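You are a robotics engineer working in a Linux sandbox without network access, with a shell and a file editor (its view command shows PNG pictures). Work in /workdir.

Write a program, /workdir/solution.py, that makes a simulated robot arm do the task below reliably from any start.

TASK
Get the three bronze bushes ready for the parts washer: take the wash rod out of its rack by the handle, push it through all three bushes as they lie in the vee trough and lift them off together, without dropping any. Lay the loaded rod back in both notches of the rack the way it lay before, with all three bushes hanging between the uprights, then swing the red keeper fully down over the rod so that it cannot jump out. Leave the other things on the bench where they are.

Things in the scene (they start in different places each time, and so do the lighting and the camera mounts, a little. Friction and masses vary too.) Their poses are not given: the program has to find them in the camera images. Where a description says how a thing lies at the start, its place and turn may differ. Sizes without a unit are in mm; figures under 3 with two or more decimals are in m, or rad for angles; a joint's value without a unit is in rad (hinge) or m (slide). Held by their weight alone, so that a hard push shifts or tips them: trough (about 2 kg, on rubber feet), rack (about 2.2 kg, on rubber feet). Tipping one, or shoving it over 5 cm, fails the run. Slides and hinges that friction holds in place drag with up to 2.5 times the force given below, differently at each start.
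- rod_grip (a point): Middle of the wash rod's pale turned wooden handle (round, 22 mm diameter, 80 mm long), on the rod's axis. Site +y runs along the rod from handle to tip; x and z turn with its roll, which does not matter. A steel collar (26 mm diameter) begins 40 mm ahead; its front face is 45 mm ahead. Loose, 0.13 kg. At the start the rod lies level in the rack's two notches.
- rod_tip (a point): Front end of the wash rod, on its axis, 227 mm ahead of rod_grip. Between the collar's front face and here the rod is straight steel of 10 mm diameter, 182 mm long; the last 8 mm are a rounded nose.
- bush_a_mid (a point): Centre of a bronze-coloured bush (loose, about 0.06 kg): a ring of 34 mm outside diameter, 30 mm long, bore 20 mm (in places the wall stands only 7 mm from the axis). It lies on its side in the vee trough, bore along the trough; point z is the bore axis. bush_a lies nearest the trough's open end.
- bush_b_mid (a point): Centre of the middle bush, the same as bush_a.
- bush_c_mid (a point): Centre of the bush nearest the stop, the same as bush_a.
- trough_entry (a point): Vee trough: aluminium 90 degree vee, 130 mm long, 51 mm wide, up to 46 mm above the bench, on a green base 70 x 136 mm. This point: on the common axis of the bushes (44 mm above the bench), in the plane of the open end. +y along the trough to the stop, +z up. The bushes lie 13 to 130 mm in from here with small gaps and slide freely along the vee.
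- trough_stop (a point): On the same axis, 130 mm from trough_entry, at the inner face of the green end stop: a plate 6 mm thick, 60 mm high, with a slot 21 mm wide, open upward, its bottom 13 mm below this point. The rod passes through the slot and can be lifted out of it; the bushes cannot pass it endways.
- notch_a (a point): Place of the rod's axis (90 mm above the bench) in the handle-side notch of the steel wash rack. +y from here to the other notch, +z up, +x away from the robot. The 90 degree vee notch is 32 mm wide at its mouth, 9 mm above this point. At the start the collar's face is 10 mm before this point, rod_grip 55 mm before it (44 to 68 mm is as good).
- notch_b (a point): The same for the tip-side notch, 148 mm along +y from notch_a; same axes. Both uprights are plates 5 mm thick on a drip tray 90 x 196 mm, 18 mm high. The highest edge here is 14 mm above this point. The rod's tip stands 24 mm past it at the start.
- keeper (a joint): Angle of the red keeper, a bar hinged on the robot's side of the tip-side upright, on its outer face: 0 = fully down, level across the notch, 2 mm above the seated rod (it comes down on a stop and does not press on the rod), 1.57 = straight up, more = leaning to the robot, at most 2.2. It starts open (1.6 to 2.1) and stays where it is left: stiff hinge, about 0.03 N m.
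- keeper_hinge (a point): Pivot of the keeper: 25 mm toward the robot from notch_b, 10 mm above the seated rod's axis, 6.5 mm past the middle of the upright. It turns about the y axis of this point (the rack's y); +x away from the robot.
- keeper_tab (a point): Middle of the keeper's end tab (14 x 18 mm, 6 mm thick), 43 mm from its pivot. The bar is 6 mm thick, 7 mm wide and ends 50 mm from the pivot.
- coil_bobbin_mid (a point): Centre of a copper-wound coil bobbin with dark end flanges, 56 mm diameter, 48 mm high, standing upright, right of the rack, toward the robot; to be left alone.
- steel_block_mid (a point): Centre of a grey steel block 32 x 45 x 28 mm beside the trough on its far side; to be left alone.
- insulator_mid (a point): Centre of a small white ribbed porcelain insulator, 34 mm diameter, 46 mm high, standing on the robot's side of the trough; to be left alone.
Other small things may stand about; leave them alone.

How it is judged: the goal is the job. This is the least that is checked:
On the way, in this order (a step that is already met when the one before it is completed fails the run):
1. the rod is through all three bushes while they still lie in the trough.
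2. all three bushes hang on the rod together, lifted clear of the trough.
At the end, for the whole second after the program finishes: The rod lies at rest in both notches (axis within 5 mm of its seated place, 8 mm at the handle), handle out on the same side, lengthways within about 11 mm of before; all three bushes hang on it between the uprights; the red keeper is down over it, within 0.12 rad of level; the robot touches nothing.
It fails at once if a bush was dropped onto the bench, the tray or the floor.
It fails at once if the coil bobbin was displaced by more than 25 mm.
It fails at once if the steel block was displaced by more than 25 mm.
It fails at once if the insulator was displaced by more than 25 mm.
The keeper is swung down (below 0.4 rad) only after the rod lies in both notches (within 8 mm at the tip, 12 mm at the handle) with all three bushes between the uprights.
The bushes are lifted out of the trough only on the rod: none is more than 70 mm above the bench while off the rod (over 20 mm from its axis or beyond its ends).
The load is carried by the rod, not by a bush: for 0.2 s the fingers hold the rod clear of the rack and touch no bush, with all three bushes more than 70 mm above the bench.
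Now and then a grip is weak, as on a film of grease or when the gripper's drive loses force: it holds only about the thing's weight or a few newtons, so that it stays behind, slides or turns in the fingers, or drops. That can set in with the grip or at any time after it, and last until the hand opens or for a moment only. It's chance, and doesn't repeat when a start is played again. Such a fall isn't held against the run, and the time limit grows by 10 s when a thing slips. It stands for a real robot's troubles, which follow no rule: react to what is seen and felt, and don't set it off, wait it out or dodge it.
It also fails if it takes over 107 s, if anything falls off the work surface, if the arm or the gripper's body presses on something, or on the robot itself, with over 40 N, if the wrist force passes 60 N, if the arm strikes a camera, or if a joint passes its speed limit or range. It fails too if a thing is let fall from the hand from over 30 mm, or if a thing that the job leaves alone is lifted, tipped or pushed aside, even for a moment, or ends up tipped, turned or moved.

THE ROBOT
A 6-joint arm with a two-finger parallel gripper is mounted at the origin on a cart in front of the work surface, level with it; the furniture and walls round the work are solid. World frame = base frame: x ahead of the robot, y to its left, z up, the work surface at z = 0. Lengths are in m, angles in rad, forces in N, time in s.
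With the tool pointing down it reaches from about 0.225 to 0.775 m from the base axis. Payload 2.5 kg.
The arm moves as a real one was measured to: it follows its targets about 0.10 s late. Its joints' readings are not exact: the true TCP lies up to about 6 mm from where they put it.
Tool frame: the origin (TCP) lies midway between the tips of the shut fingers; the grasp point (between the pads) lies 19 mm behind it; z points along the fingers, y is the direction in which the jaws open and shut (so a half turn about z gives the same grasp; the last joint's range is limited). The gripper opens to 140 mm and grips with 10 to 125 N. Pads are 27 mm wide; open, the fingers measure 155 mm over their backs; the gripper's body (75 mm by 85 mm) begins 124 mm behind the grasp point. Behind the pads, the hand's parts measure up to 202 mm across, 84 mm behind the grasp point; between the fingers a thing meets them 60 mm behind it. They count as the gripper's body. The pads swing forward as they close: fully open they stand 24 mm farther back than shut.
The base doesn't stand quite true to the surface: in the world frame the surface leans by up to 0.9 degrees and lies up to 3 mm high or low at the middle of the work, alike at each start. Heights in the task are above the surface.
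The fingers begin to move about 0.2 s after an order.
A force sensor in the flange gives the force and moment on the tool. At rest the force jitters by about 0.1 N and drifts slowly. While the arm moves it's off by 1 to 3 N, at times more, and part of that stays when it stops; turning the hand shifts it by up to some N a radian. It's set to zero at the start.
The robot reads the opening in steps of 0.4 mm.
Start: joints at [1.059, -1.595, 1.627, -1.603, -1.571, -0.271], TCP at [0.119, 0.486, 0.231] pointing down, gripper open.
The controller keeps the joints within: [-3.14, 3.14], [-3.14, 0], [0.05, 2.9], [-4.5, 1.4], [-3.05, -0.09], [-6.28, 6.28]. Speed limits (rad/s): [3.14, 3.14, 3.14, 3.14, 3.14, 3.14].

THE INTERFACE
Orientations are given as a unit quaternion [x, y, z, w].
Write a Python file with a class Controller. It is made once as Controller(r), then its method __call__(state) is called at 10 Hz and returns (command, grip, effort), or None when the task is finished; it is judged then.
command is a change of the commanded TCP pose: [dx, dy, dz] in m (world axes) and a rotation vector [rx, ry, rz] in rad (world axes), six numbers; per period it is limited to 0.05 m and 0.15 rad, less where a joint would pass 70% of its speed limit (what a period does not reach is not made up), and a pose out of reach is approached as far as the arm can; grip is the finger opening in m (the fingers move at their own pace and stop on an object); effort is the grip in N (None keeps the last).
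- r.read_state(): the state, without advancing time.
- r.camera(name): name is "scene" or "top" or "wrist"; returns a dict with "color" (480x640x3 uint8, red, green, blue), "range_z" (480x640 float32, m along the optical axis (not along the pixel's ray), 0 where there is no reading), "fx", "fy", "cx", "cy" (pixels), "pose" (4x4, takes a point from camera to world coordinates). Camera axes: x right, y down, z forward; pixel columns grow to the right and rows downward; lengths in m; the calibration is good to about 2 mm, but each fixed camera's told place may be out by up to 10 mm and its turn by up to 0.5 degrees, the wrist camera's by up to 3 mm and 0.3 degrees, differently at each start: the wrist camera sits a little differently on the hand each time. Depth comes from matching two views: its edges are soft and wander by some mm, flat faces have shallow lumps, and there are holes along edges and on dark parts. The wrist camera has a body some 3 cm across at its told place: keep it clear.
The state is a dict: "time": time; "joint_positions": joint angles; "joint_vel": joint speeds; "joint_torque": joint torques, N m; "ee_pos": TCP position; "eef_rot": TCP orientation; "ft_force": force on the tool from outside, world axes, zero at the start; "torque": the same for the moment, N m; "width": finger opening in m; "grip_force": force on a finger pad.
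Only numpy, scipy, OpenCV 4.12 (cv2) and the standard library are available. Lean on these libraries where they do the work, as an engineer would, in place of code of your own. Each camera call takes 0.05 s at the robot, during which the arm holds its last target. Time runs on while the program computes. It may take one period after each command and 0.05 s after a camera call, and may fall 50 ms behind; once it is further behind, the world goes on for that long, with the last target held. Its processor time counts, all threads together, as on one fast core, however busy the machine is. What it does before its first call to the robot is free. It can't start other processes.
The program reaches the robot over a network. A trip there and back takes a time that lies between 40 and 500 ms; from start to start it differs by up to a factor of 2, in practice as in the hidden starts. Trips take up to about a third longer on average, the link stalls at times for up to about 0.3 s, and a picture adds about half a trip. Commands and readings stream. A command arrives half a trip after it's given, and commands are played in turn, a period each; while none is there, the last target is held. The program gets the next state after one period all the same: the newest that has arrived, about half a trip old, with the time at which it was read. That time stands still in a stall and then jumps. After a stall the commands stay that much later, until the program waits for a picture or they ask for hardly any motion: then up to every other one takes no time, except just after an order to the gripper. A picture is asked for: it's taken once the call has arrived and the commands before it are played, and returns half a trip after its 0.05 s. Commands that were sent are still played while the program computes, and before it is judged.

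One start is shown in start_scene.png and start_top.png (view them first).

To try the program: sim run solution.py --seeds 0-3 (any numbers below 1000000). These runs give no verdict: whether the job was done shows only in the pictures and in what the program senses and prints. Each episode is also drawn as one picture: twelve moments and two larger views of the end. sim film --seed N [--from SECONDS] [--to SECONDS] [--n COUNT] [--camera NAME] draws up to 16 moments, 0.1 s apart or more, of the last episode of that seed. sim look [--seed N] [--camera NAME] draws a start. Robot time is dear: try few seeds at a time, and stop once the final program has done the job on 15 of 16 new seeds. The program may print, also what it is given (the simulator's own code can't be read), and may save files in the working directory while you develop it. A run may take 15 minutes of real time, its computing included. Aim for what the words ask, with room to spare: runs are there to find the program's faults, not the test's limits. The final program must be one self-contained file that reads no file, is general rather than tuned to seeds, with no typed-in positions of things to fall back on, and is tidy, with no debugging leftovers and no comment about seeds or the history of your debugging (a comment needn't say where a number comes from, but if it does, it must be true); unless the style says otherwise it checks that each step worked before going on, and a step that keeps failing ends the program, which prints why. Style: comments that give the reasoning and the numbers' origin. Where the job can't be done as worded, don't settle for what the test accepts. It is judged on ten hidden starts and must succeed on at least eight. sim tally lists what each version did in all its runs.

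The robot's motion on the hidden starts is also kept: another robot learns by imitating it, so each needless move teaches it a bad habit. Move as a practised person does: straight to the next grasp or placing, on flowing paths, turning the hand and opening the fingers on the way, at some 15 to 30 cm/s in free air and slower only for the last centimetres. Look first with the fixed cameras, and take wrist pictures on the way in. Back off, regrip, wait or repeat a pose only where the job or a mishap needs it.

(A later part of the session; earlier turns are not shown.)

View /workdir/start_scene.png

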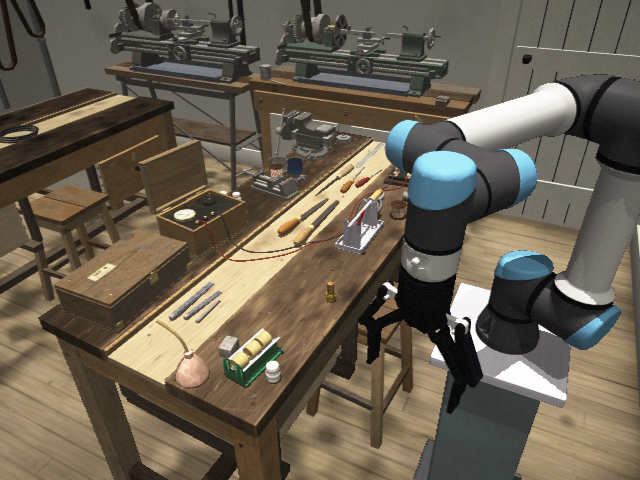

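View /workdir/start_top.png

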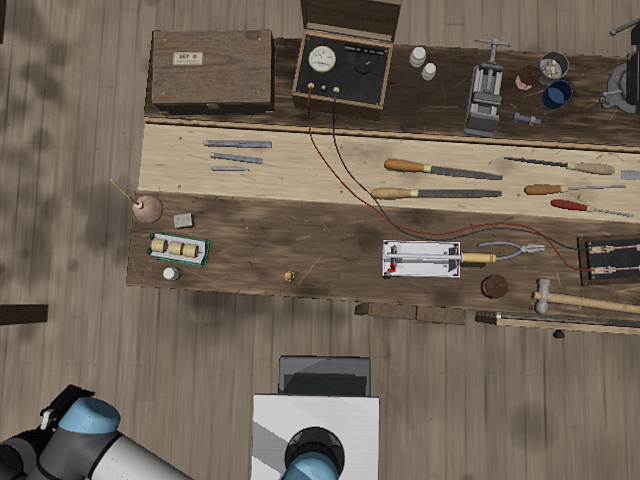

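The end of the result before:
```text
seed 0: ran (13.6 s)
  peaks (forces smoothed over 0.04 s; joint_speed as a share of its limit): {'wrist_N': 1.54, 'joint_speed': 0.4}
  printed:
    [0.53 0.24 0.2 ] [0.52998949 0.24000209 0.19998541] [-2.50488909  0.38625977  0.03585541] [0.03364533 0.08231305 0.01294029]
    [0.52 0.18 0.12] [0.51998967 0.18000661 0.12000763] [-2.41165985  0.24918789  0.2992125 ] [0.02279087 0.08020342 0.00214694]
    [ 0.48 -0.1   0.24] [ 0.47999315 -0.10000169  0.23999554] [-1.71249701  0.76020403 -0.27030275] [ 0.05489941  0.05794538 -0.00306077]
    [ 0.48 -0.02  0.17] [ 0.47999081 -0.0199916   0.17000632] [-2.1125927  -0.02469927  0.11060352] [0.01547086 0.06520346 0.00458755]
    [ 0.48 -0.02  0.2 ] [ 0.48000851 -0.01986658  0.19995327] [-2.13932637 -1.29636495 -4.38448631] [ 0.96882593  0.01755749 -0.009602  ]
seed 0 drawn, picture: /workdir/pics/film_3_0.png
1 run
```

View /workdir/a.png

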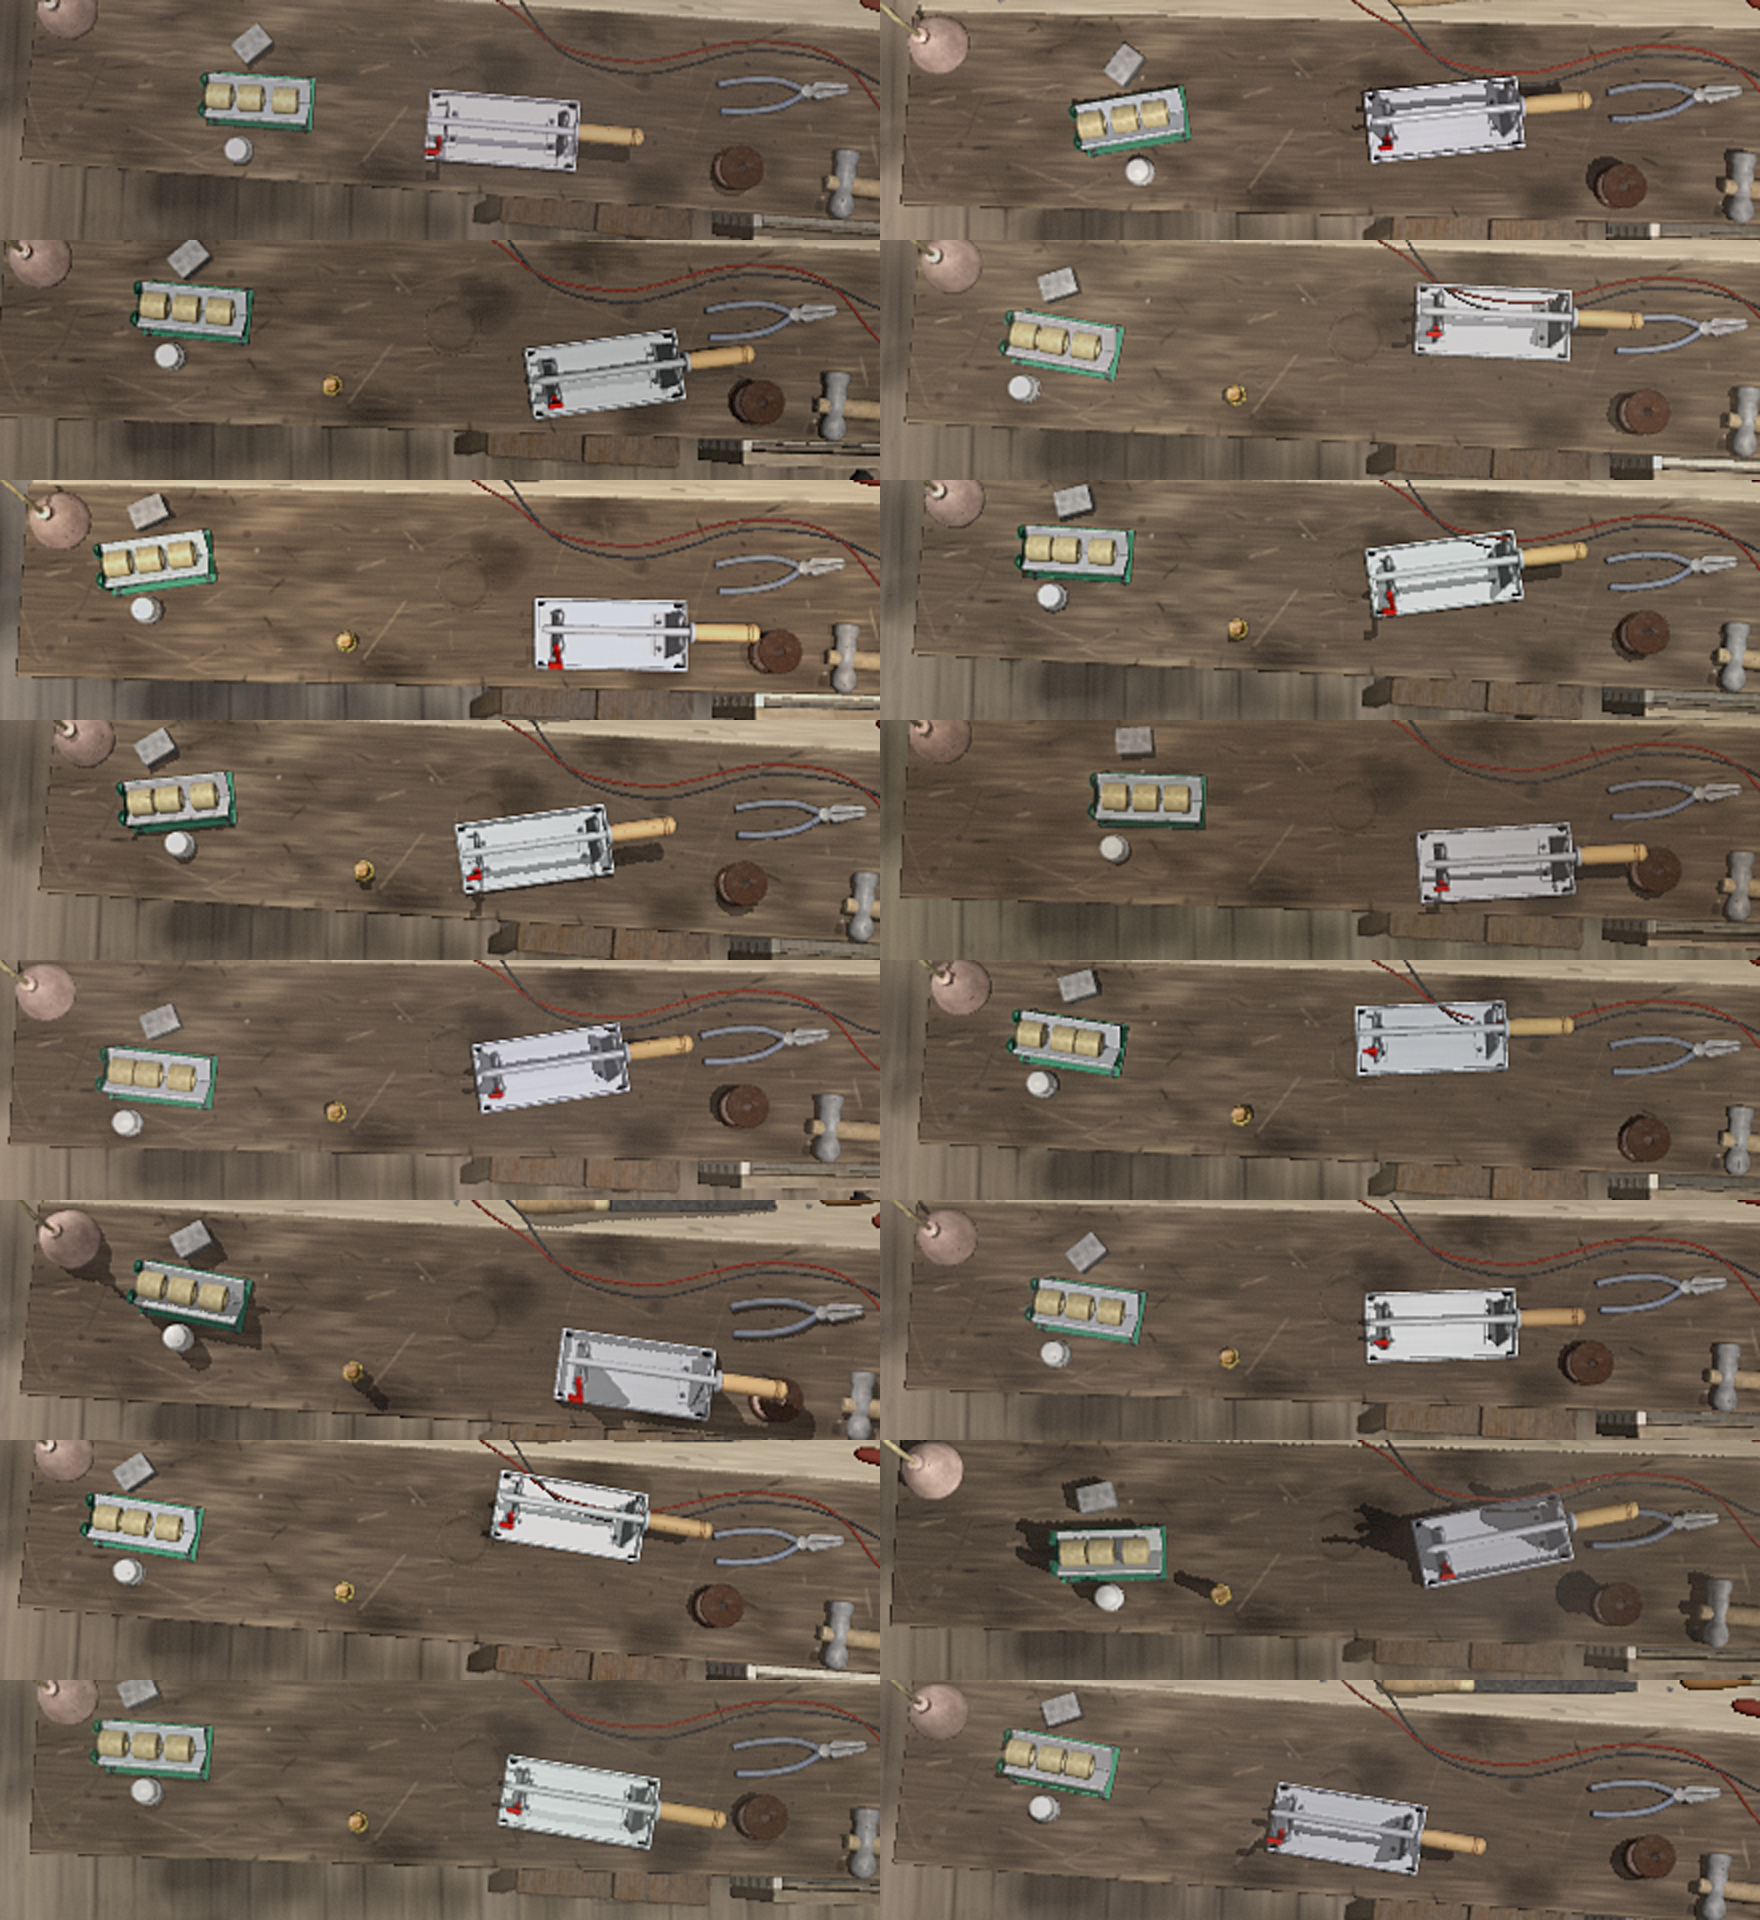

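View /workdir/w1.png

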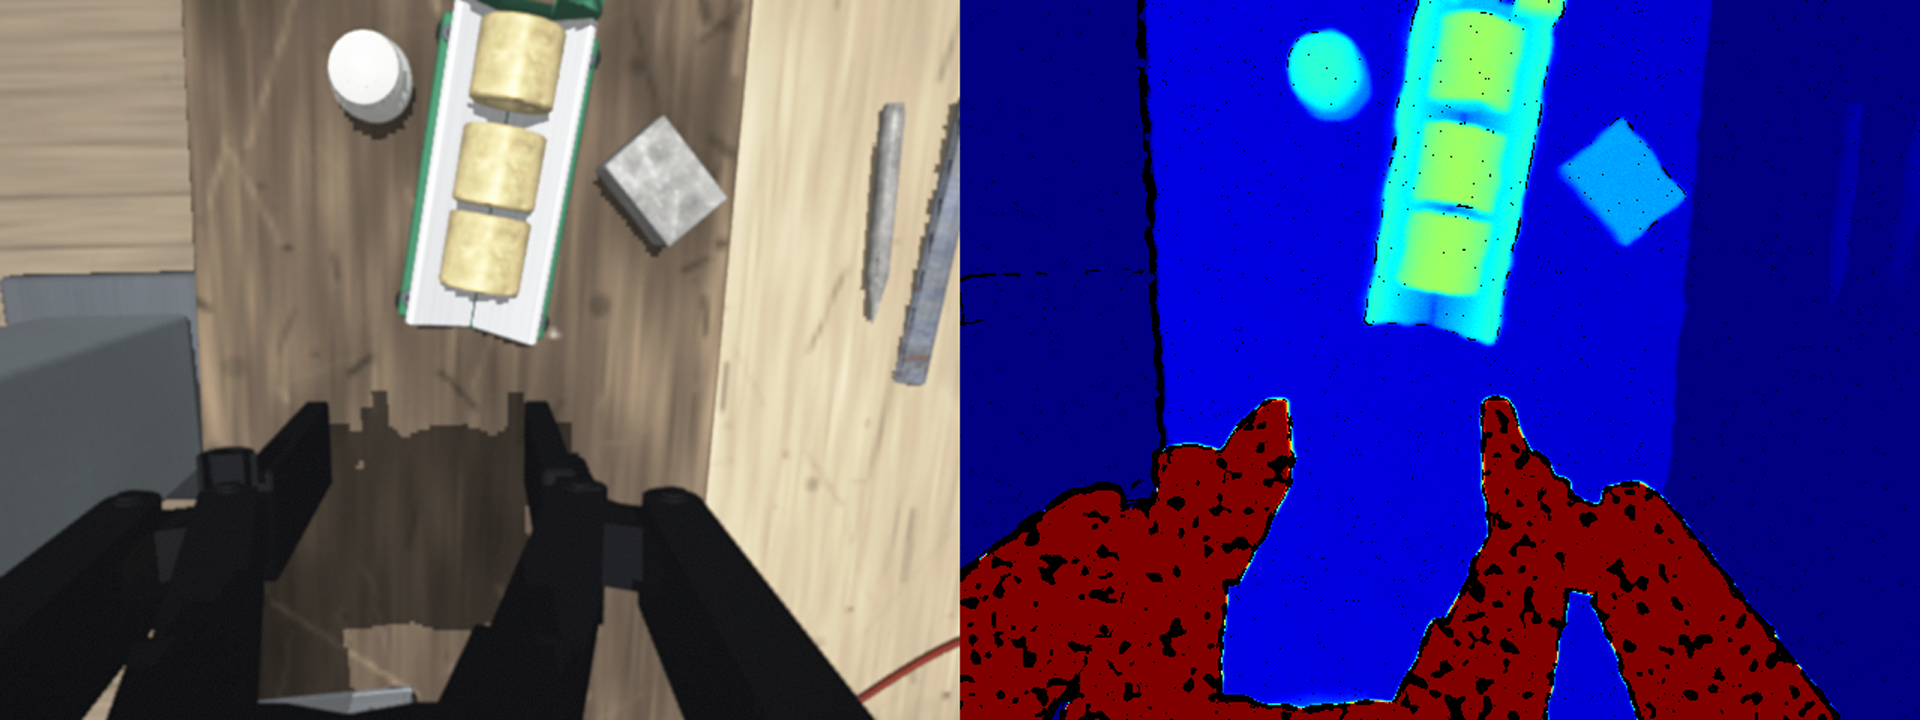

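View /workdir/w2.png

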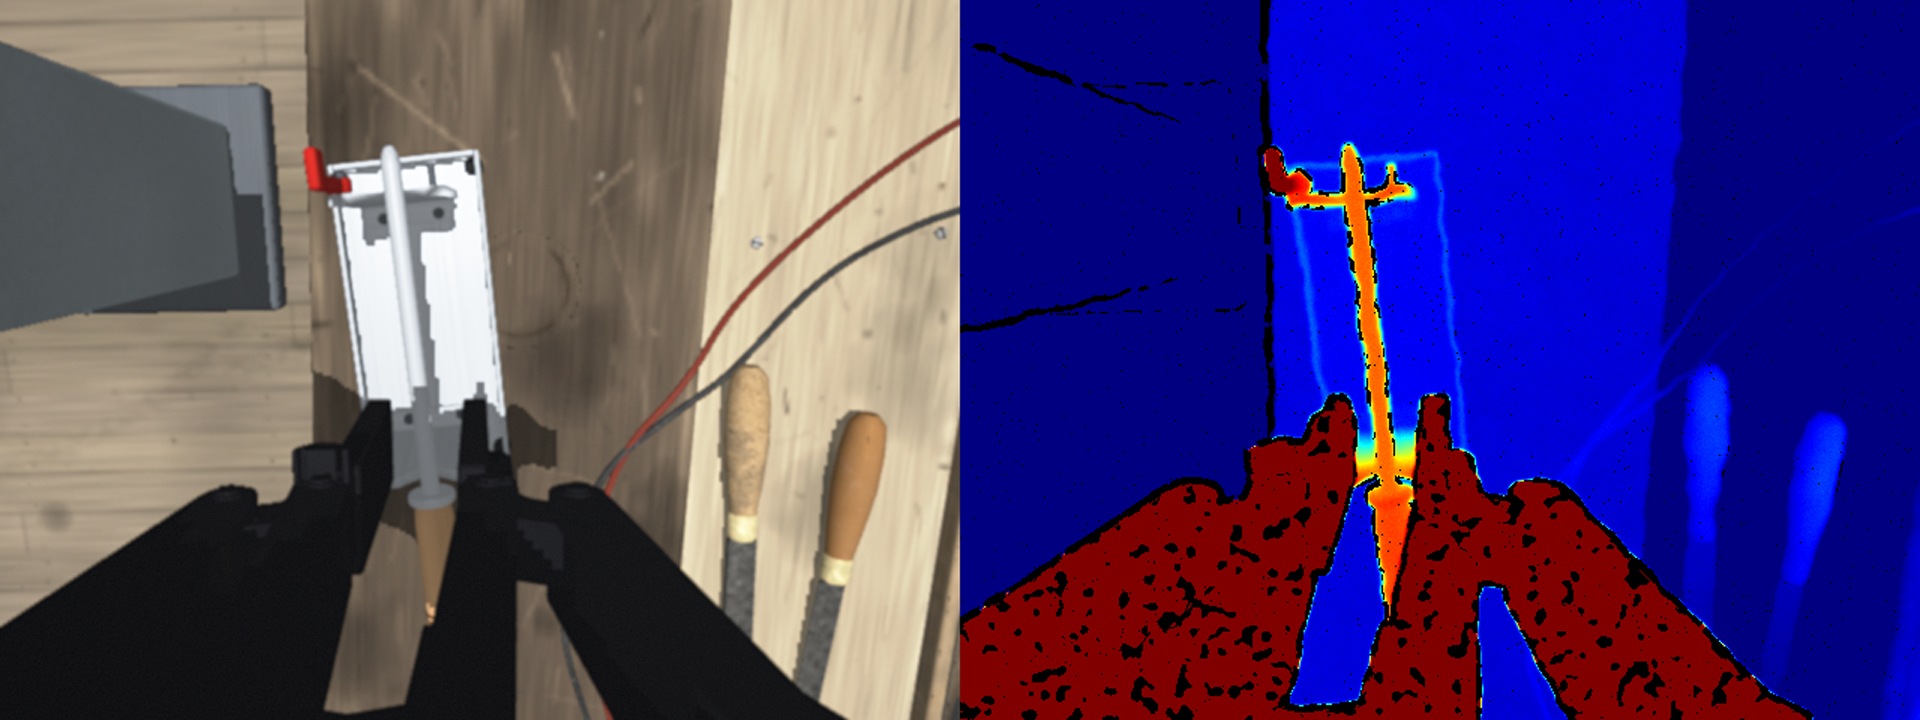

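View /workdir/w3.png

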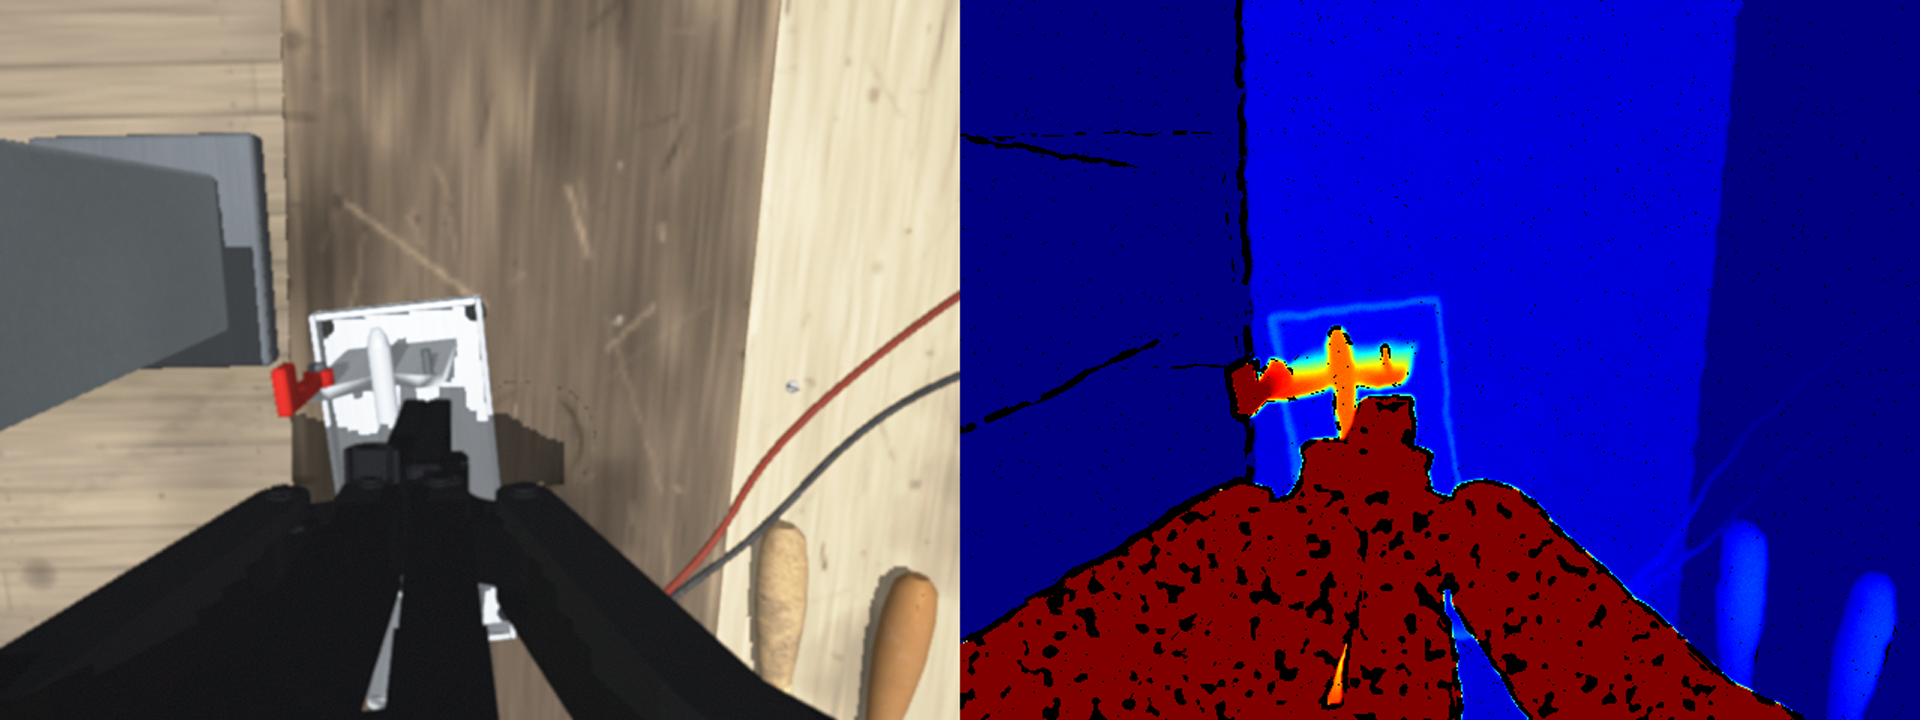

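```bash
cd /workdir; cat > an.py <<'E'
import cv2,numpy as np,pickle
from scipy.spatial.transform import Rotation as R
L=pickle.load(open('d/w.pkl','rb'))
def cloud(t):
  v,u=np.mgrid[:480,:640];z=t['range_z']
  return np.stack([(u-t['cx'])/t['fx']*z,(v-t['cy'])/t['fy']*z,z],-1)@t['pose'][:3,:3].T+t['pose'][:3,3],z>0
for t,_,st in L:
  P,ok=cloud(t);q=P[ok];q=q[(abs(q[:,2])<.015)&(q[:,0]>.43)&(q[:,0]<.58)&(abs(q[:,1])<.35)]
  for th in(.01,.004,.002,.002):
    A=np.c_[q[:,0]-.5,q[:,1],np.ones(len(q))]
    if th==.01:c=np.linalg.lstsq(A,q[:,2],rcond=None)[0]
    k=abs(A@c-q[:,2])<th;c=np.linalg.lstsq(A[k],q[k,2],rcond=None)[0]
  print(c.round(4),(A@c-q[:,2])[k].std(),st['width'])
def scat(a,b,x0,x1,y0,y1,s,col=None):
  im=np.full((int((y1-y0)*s),int((x1-x0)*s),3),255,'u1')
  for g in range(int(np.ceil(x0/10))*10,x1,10): im[:,int((g-x0)*s)]=(200 if g else 100)
  for g in range(int(np.ceil(y0/10))*10,y1,10): im[min(int((y1-g)*s),len(im)-1)]=(200 if g else 100)
  i=((y1-b*1e3)*s).astype(int);j=((a*1e3-x0)*s).astype(int);k=(i>=0)&(i<im.shape[0])&(j>=0)&(j<im.shape[1])
  im[i[k],j[k]]=(0,0,200) if col is None else col[k]
  return im
if __name__=='__main__':
  t,_,st=L[3];P,ok=cloud(t);T=(P[ok]-st['ee_pos'])@R.from_quat(st['eef_rot']).as_matrix();T=T[T[:,2]<.01]
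  a=np.hstack([scat(T[:,1],-T[:,2],-90,90,-10,160,4),scat(T[:,0],-T[:,2],-50,60,-10,160,4)])
  Q=[]
  for t,_,st in L[3:]:
    P,ok=cloud(t);Q.append(P[ok&(t['color'].max(-1)>70)&(P[...,2]<.165)])
  Q=np.vstack(Q);Q=Q[(Q[:,0]>.38)&(Q[:,0]<.55)&(Q[:,1]>-.26)&(Q[:,1]<.06)&(Q[:,2]>-.01)]
  k=Q[:,1]>-.04
  b=np.hstack([scat(Q[k,0]-.46,Q[k,2],-80,70,-10,160,4)])
  h=Q[:,2]>.06
  c=np.vstack([scat(Q[:,1],Q[:,2],-260,60,-10,160,4),scat(Q[h,1],Q[h,0]-.46,-260,60,-70,50,4)])
  cv2.imwrite('a.png',np.hstack([a,b]));cv2.imwrite('b.png',c)
E
python3 an.py
```

View /workdir/a.png

View /workdir/b.png

```text
[-0.0165 -0.0063  0.0031] 0.0011120937848340196 0.13986
[-0.0092 -0.0021 -0.007 ] 0.0008034944353761518 0.13986
[-0.0096 -0.0014 -0.0068] 0.0007452587751373633 0.060102
[-0.0144  0.001  -0.0063] 0.0009491407986516875 0.021924000000000003
[-0.0087  0.0002 -0.0068] 0.0008060812374535298 0.0
[-0.0312 -0.0055 -0.0064] 0.0009502723734720642 0.0
```

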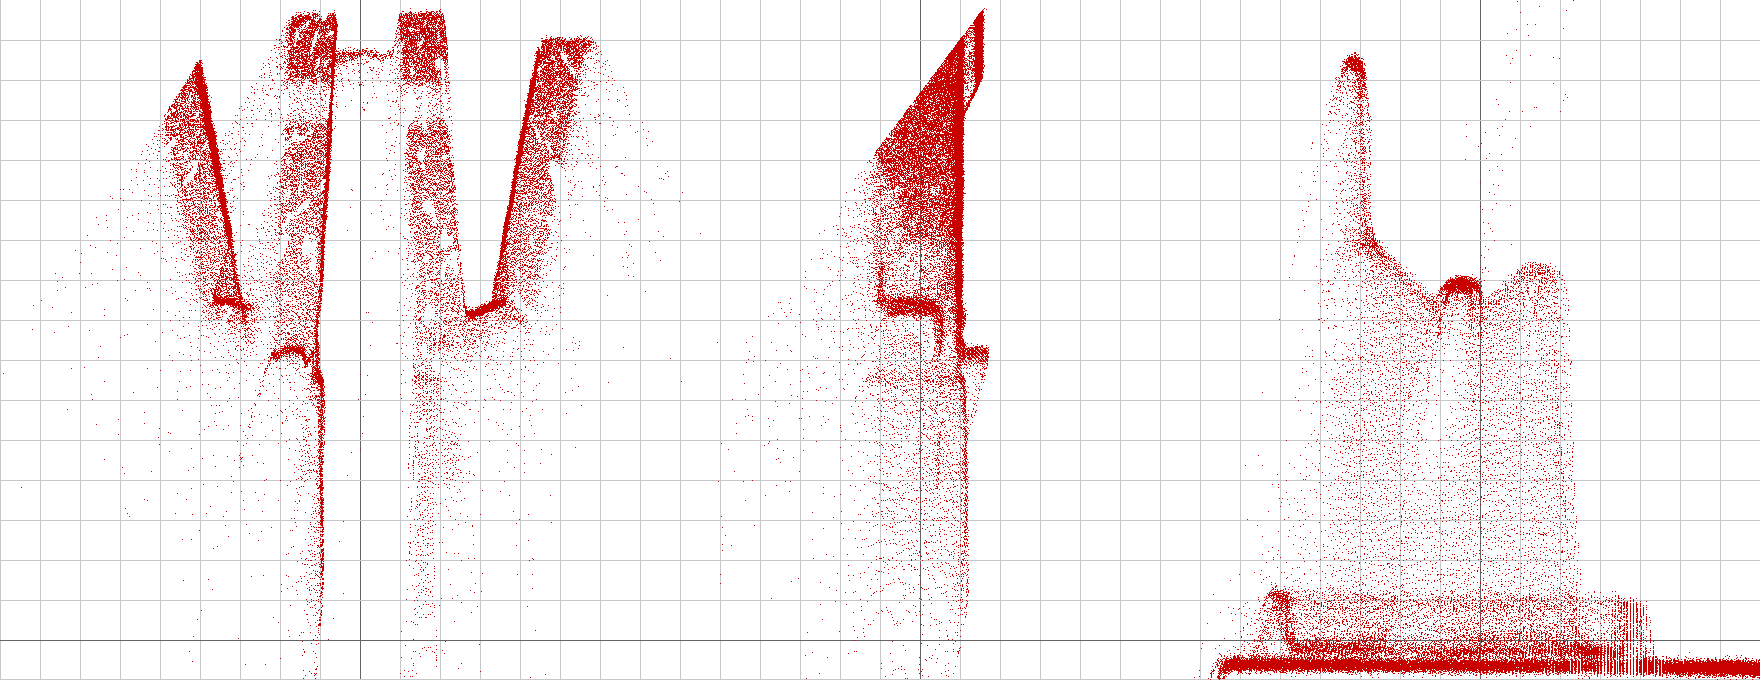

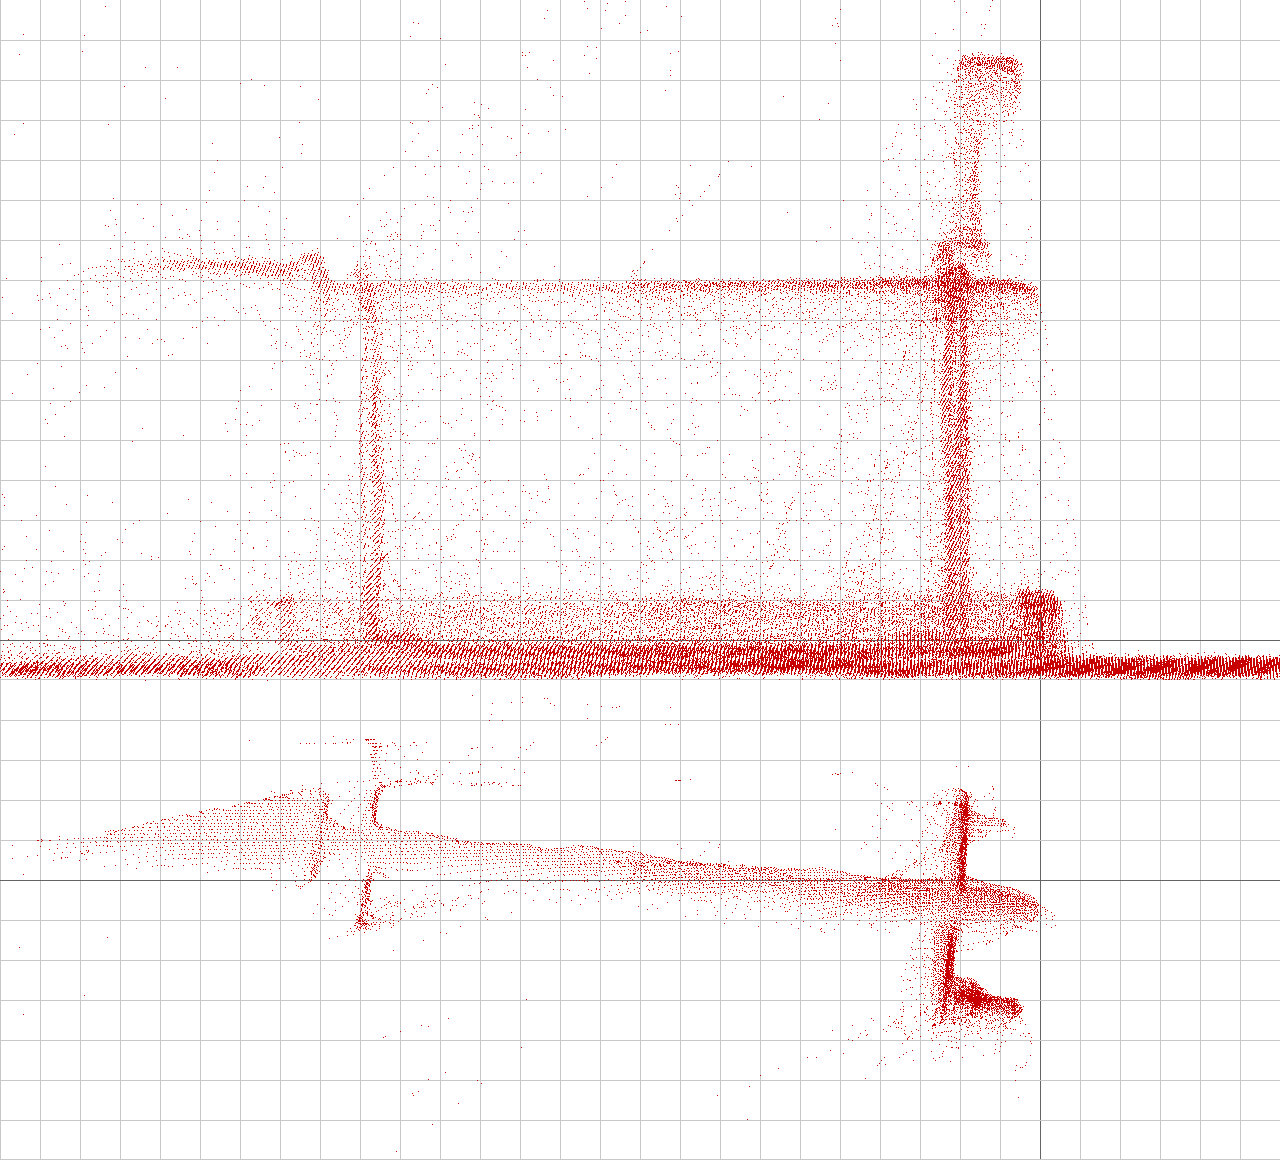

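```bash
cd /workdir; cat > an2.py <<'E'
import cv2,numpy as np,pickle,glob
from scipy.spatial.transform import Rotation as R
L=pickle.load(open('d/w.pkl','rb'))
def hsv(i,pts):
  c=L[i][0]['color'];h=cv2.cvtColor(c,cv2.COLOR_RGB2HSV)
  for n,(u,v) in pts.items(): print(n,c[int(v/1.5),int(u/1.5)],h[int(v/1.5),int(u/1.5)])
hsv(2,dict(b1=(500,160),b2=(462,160),b3=(540,165),b4=(485,260),al=(445,160),gr=(580,5),gr2=(425,160),bench=(330,250),sh=(430,520),fing=(315,440),plank=(800,300)))
hsv(3,dict(h1=(432,530),h2=(422,530),col=(432,495),red=(315,170),red2=(340,185),file=(750,420),file2=(860,460)))
st=L[2][2];T=np.eye(4);T[:3,:3]=R.from_quat(st['eef_rot']).as_matrix();T[:3,3]=st['ee_pos']
print((np.linalg.inv(T)@L[2][0]['pose']).round(4))
for i in (1,2,3):
  c=L[i][0]['color'].max(-1)
  for v in range(258,290,3):
    d=c[v]<30;print(i,v,np.flatnonzero(np.diff(d.astype(int))))
t=L[0][0];h=cv2.cvtColor(t['color'],cv2.COLOR_RGB2HSV)
print(h[262:271,405:412].transpose(2,0,1)); print(h[232:242,210:218].transpose(2,0,1))
for i in range(1,21):
  im=cv2.imread(f'pics/look_{i}.png');h=cv2.cvtColor(im,cv2.COLOR_BGR2HSV)[190:320]
  g=(h[...,0]>55)&(h[...,0]<95)&(h[...,1]>80)&(h[...,2]>30)
  r=((h[...,0]<6)|(h[...,0]>174))&(h[...,1]>170)&(h[...,2]>70)
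  o=(h[...,0]>10)&(h[...,0]<30)&(h[...,1]>70)&(h[...,2]>150);o[:40]=0
  print(i,g.sum(),r.sum(),np.median(h[:,340:520][o[:,340:520]],0),np.median(h[:,150:250][o[:,150:250]],0))
E
python3 an2.py; python3 -c "
import cv2,numpy as np,pickle
L=pickle.load(open('d/w.pkl','rb'))
cv2.imwrite('a.png',np.hstack([L[1][0]['color'],L[5][0]['color']])[...,::-1])"
```

View /workdir/a.png

```text
b1 [252 246 202] [ 26  51 252]
b2 [208 191 142] [ 22  81 208]
b3 [178 166 130] [ 23  69 178]
b4 [253 249 207] [ 27  46 253]
al [232 234 235] [100   3 235]
gr [47 85 67] [ 76 114  85]
gr2 [ 84 162 125] [ 76 123 162]
bench [134 116  98] [ 15  69 134]
sh [67 59 50] [16 65 67]
fing [20 20 21] [120  12  21]
plank [224 210 177] [ 21  54 224]
h1 [130 103  76] [ 15 106 130]
h2 [131 104  78] [ 15 103 131]
col [108 112 115] [103  16 115]
red [213  46  40] [  1 207 213]
red2 [96 24 20] [  2 202  96]
file [222 187 136] [ 18  99 222]
file2 [186 136  86] [ 15 137 186]
[[ 9.000e-04 -9.800e-01 -1.991e-01  6.570e-02]
 [ 1.000e+00  6.000e-04  1.700e-03  1.760e-02]
 [-1.600e-03 -1.991e-01  9.800e-01 -2.240e-01]
 [ 0.000e+00  0.000e+00  0.000e+00  1.000e+00]]
1 258 []
1 261 []
1 264 []
1 267 []
1 270 []
1 273 []
1 276 []
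1 279 []
1 282 [ 94 112 449 464]
1 285 [ 89 112 449 468]
1 288 [ 84 113 448 471]
2 258 []
2 261 []
2 264 []
2 267 []
2 270 [203 217 350 364]
2 273 [200 217 350 365]
2 276 [198 217 349 366]
2 279 [195 217 349 368]
2 282 [192 218 349 369]
2 285 [189 219 349 371]
2 288 [186 219 349 372]
3 258 []
3 261 []
3 264 []
3 267 [316 321]
3 270 [245 258 310 322]
3 273 [243 259 309 322]
3 276 [240 259 308 322]
3 279 [238 259 308 323]
3 282 [236 259 308 323]
3 285 [234 259 308 323]
3 288 [233 259 308 323]
[[[ 15  16  15  14  15  16  16]
  [ 16  15  16  16  16  16  16]
  [ 16  17  15  16  16  16  17]
  [ 16  16  16  16  16  16  17]
  [ 17  17  17  17  17  17  16]
  [ 17  17  17  16  17  16  17]
  [ 17  16  16  16  17  17  16]
  [ 16  16  15  16  16  16  16]
  [ 16  16  16  14  15  16  14]]

 [[108 116 108 110 110 112 109]
  [110 107 108 105 107 106 106]
  [105 104 102 104 103 105 107]
  [105 101 101 104 100 103 100]
  [100 101 103 102  99 101 100]
  [102 101 100  99 100  99  98]
  [105 104 100 100 101 104 101]
  [103 107 103 106 104 104 108]
  [114 115 118 112 114 119 114]]

 [[151 152 154 150 150 152 154]
  [174 177 177 178 178 180 180]
  [184 184 183 184 186 185 186]
  [192 192 194 194 198 198 198]
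  [203 202 201 203 203 204 203]
  [200 201 202 203 202 203 202]
  [200 199 199 198 197 194 194]
  [184 184 183 183 184 184 182]
  [146 129 125 121 119 116 114]]]
[[[ 22  22  22  22  22  22  21  22]
  [ 21  22  22  22  22  21  22  22]
  [ 22  22  23  23  22  21  21  22]
  [ 22  22  22  23  22  22  22  22]
  [ 22  22  22  22  22  22  22  22]
  [ 22  22  22  23  22  22  22  22]
  [ 22  23  22  22  22  22  22  22]
  [ 22  22  22  22  22  22  21  22]
  [ 21  20  22  22  21  22  21  22]
  [ 20  21  21  22  22  21  22  23]]

 [[ 81  74  75  80  82  79  76  78]
  [ 74  74  75  78  77  76  76  76]
  [ 69  71  74  72  69  75  76  74]
  [ 71  69  72  72  68  70  71  69]
  [ 73  69  69  70  69  69  67  66]
  [ 76  73  70  73  73  74  71  70]
  [ 75  75  73  74  75  78  71  74]
  [ 77  76  76  75  74  78  75  74]
  [ 83  85  77  80  78  78  76  76]
  [ 74  90  90  89  88  79  81  77]]

 [[177 189 188 181 175 178 175 176]
  [193 193 184 177 178 184 179 181]
  [212 205 199 201 202 196 187 193]
  [209 210 212 213 221 218 219 221]
  [199 207 213 211 217 219 227 232]
  [188 193 207 203 198 201 212 218]
  [184 187 198 196 184 182 194 206]
  [181 184 185 187 183 179 191 197]
  [169 178 179 181 183 183 189 189]
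  [138 142 159 164 171 178 183 179]]]
1 261 155 [ 18. 107. 203.] [ 22.  80. 183.]
2 288 140 [ 18.  99. 197.] [ 21.  76. 177.]
3 281 256 [ 18.  102.  208.5] [ 22.  76. 191.]
4 265 212 [ 18.5  94.5 201. ] [ 21.  83. 189.]
5 233 38 [ 17. 101. 188.] [ 21.  77. 171.]
6 276 180 [ 18. 114. 185.] [ 22.  80. 174.]
7 288 189 [ 17.  83. 189.] [ 21.   85.5 196. ]
8 291 255 [ 17. 107. 210.] [ 22.  78. 191.]
9 255 139 [ 17. 107. 195.] [ 21.   77.  185.5]
10 283 214 [ 17. 105. 206.] [ 21.  76. 188.]
11 279 225 [ 18. 104. 189.] [ 22.  75. 186.]
12 264 29 [ 19. 108. 192.] [ 22.  77. 171.]
13 254 203 [ 18. 104. 200.] [ 21.  78. 194.]
14 245 63 [ 18.  97. 199.] [ 22.  77. 190.]
15 274 212 [ 19. 106. 209.] [ 22.  77. 187.]
16 168 73 [ 17. 118. 182.] [ 21.  90. 176.]
17 274 169 [ 19.  110.  162.5] [ 22.   79.5 184. ]
18 224 201 [ 17.  110.  178.5] [ 21.  78. 176.]
19 285 27 [ 18. 105. 184.] [ 22.  78. 179.]
20 230 167 [ 17. 104. 191.] [ 21.  74. 180.]
```

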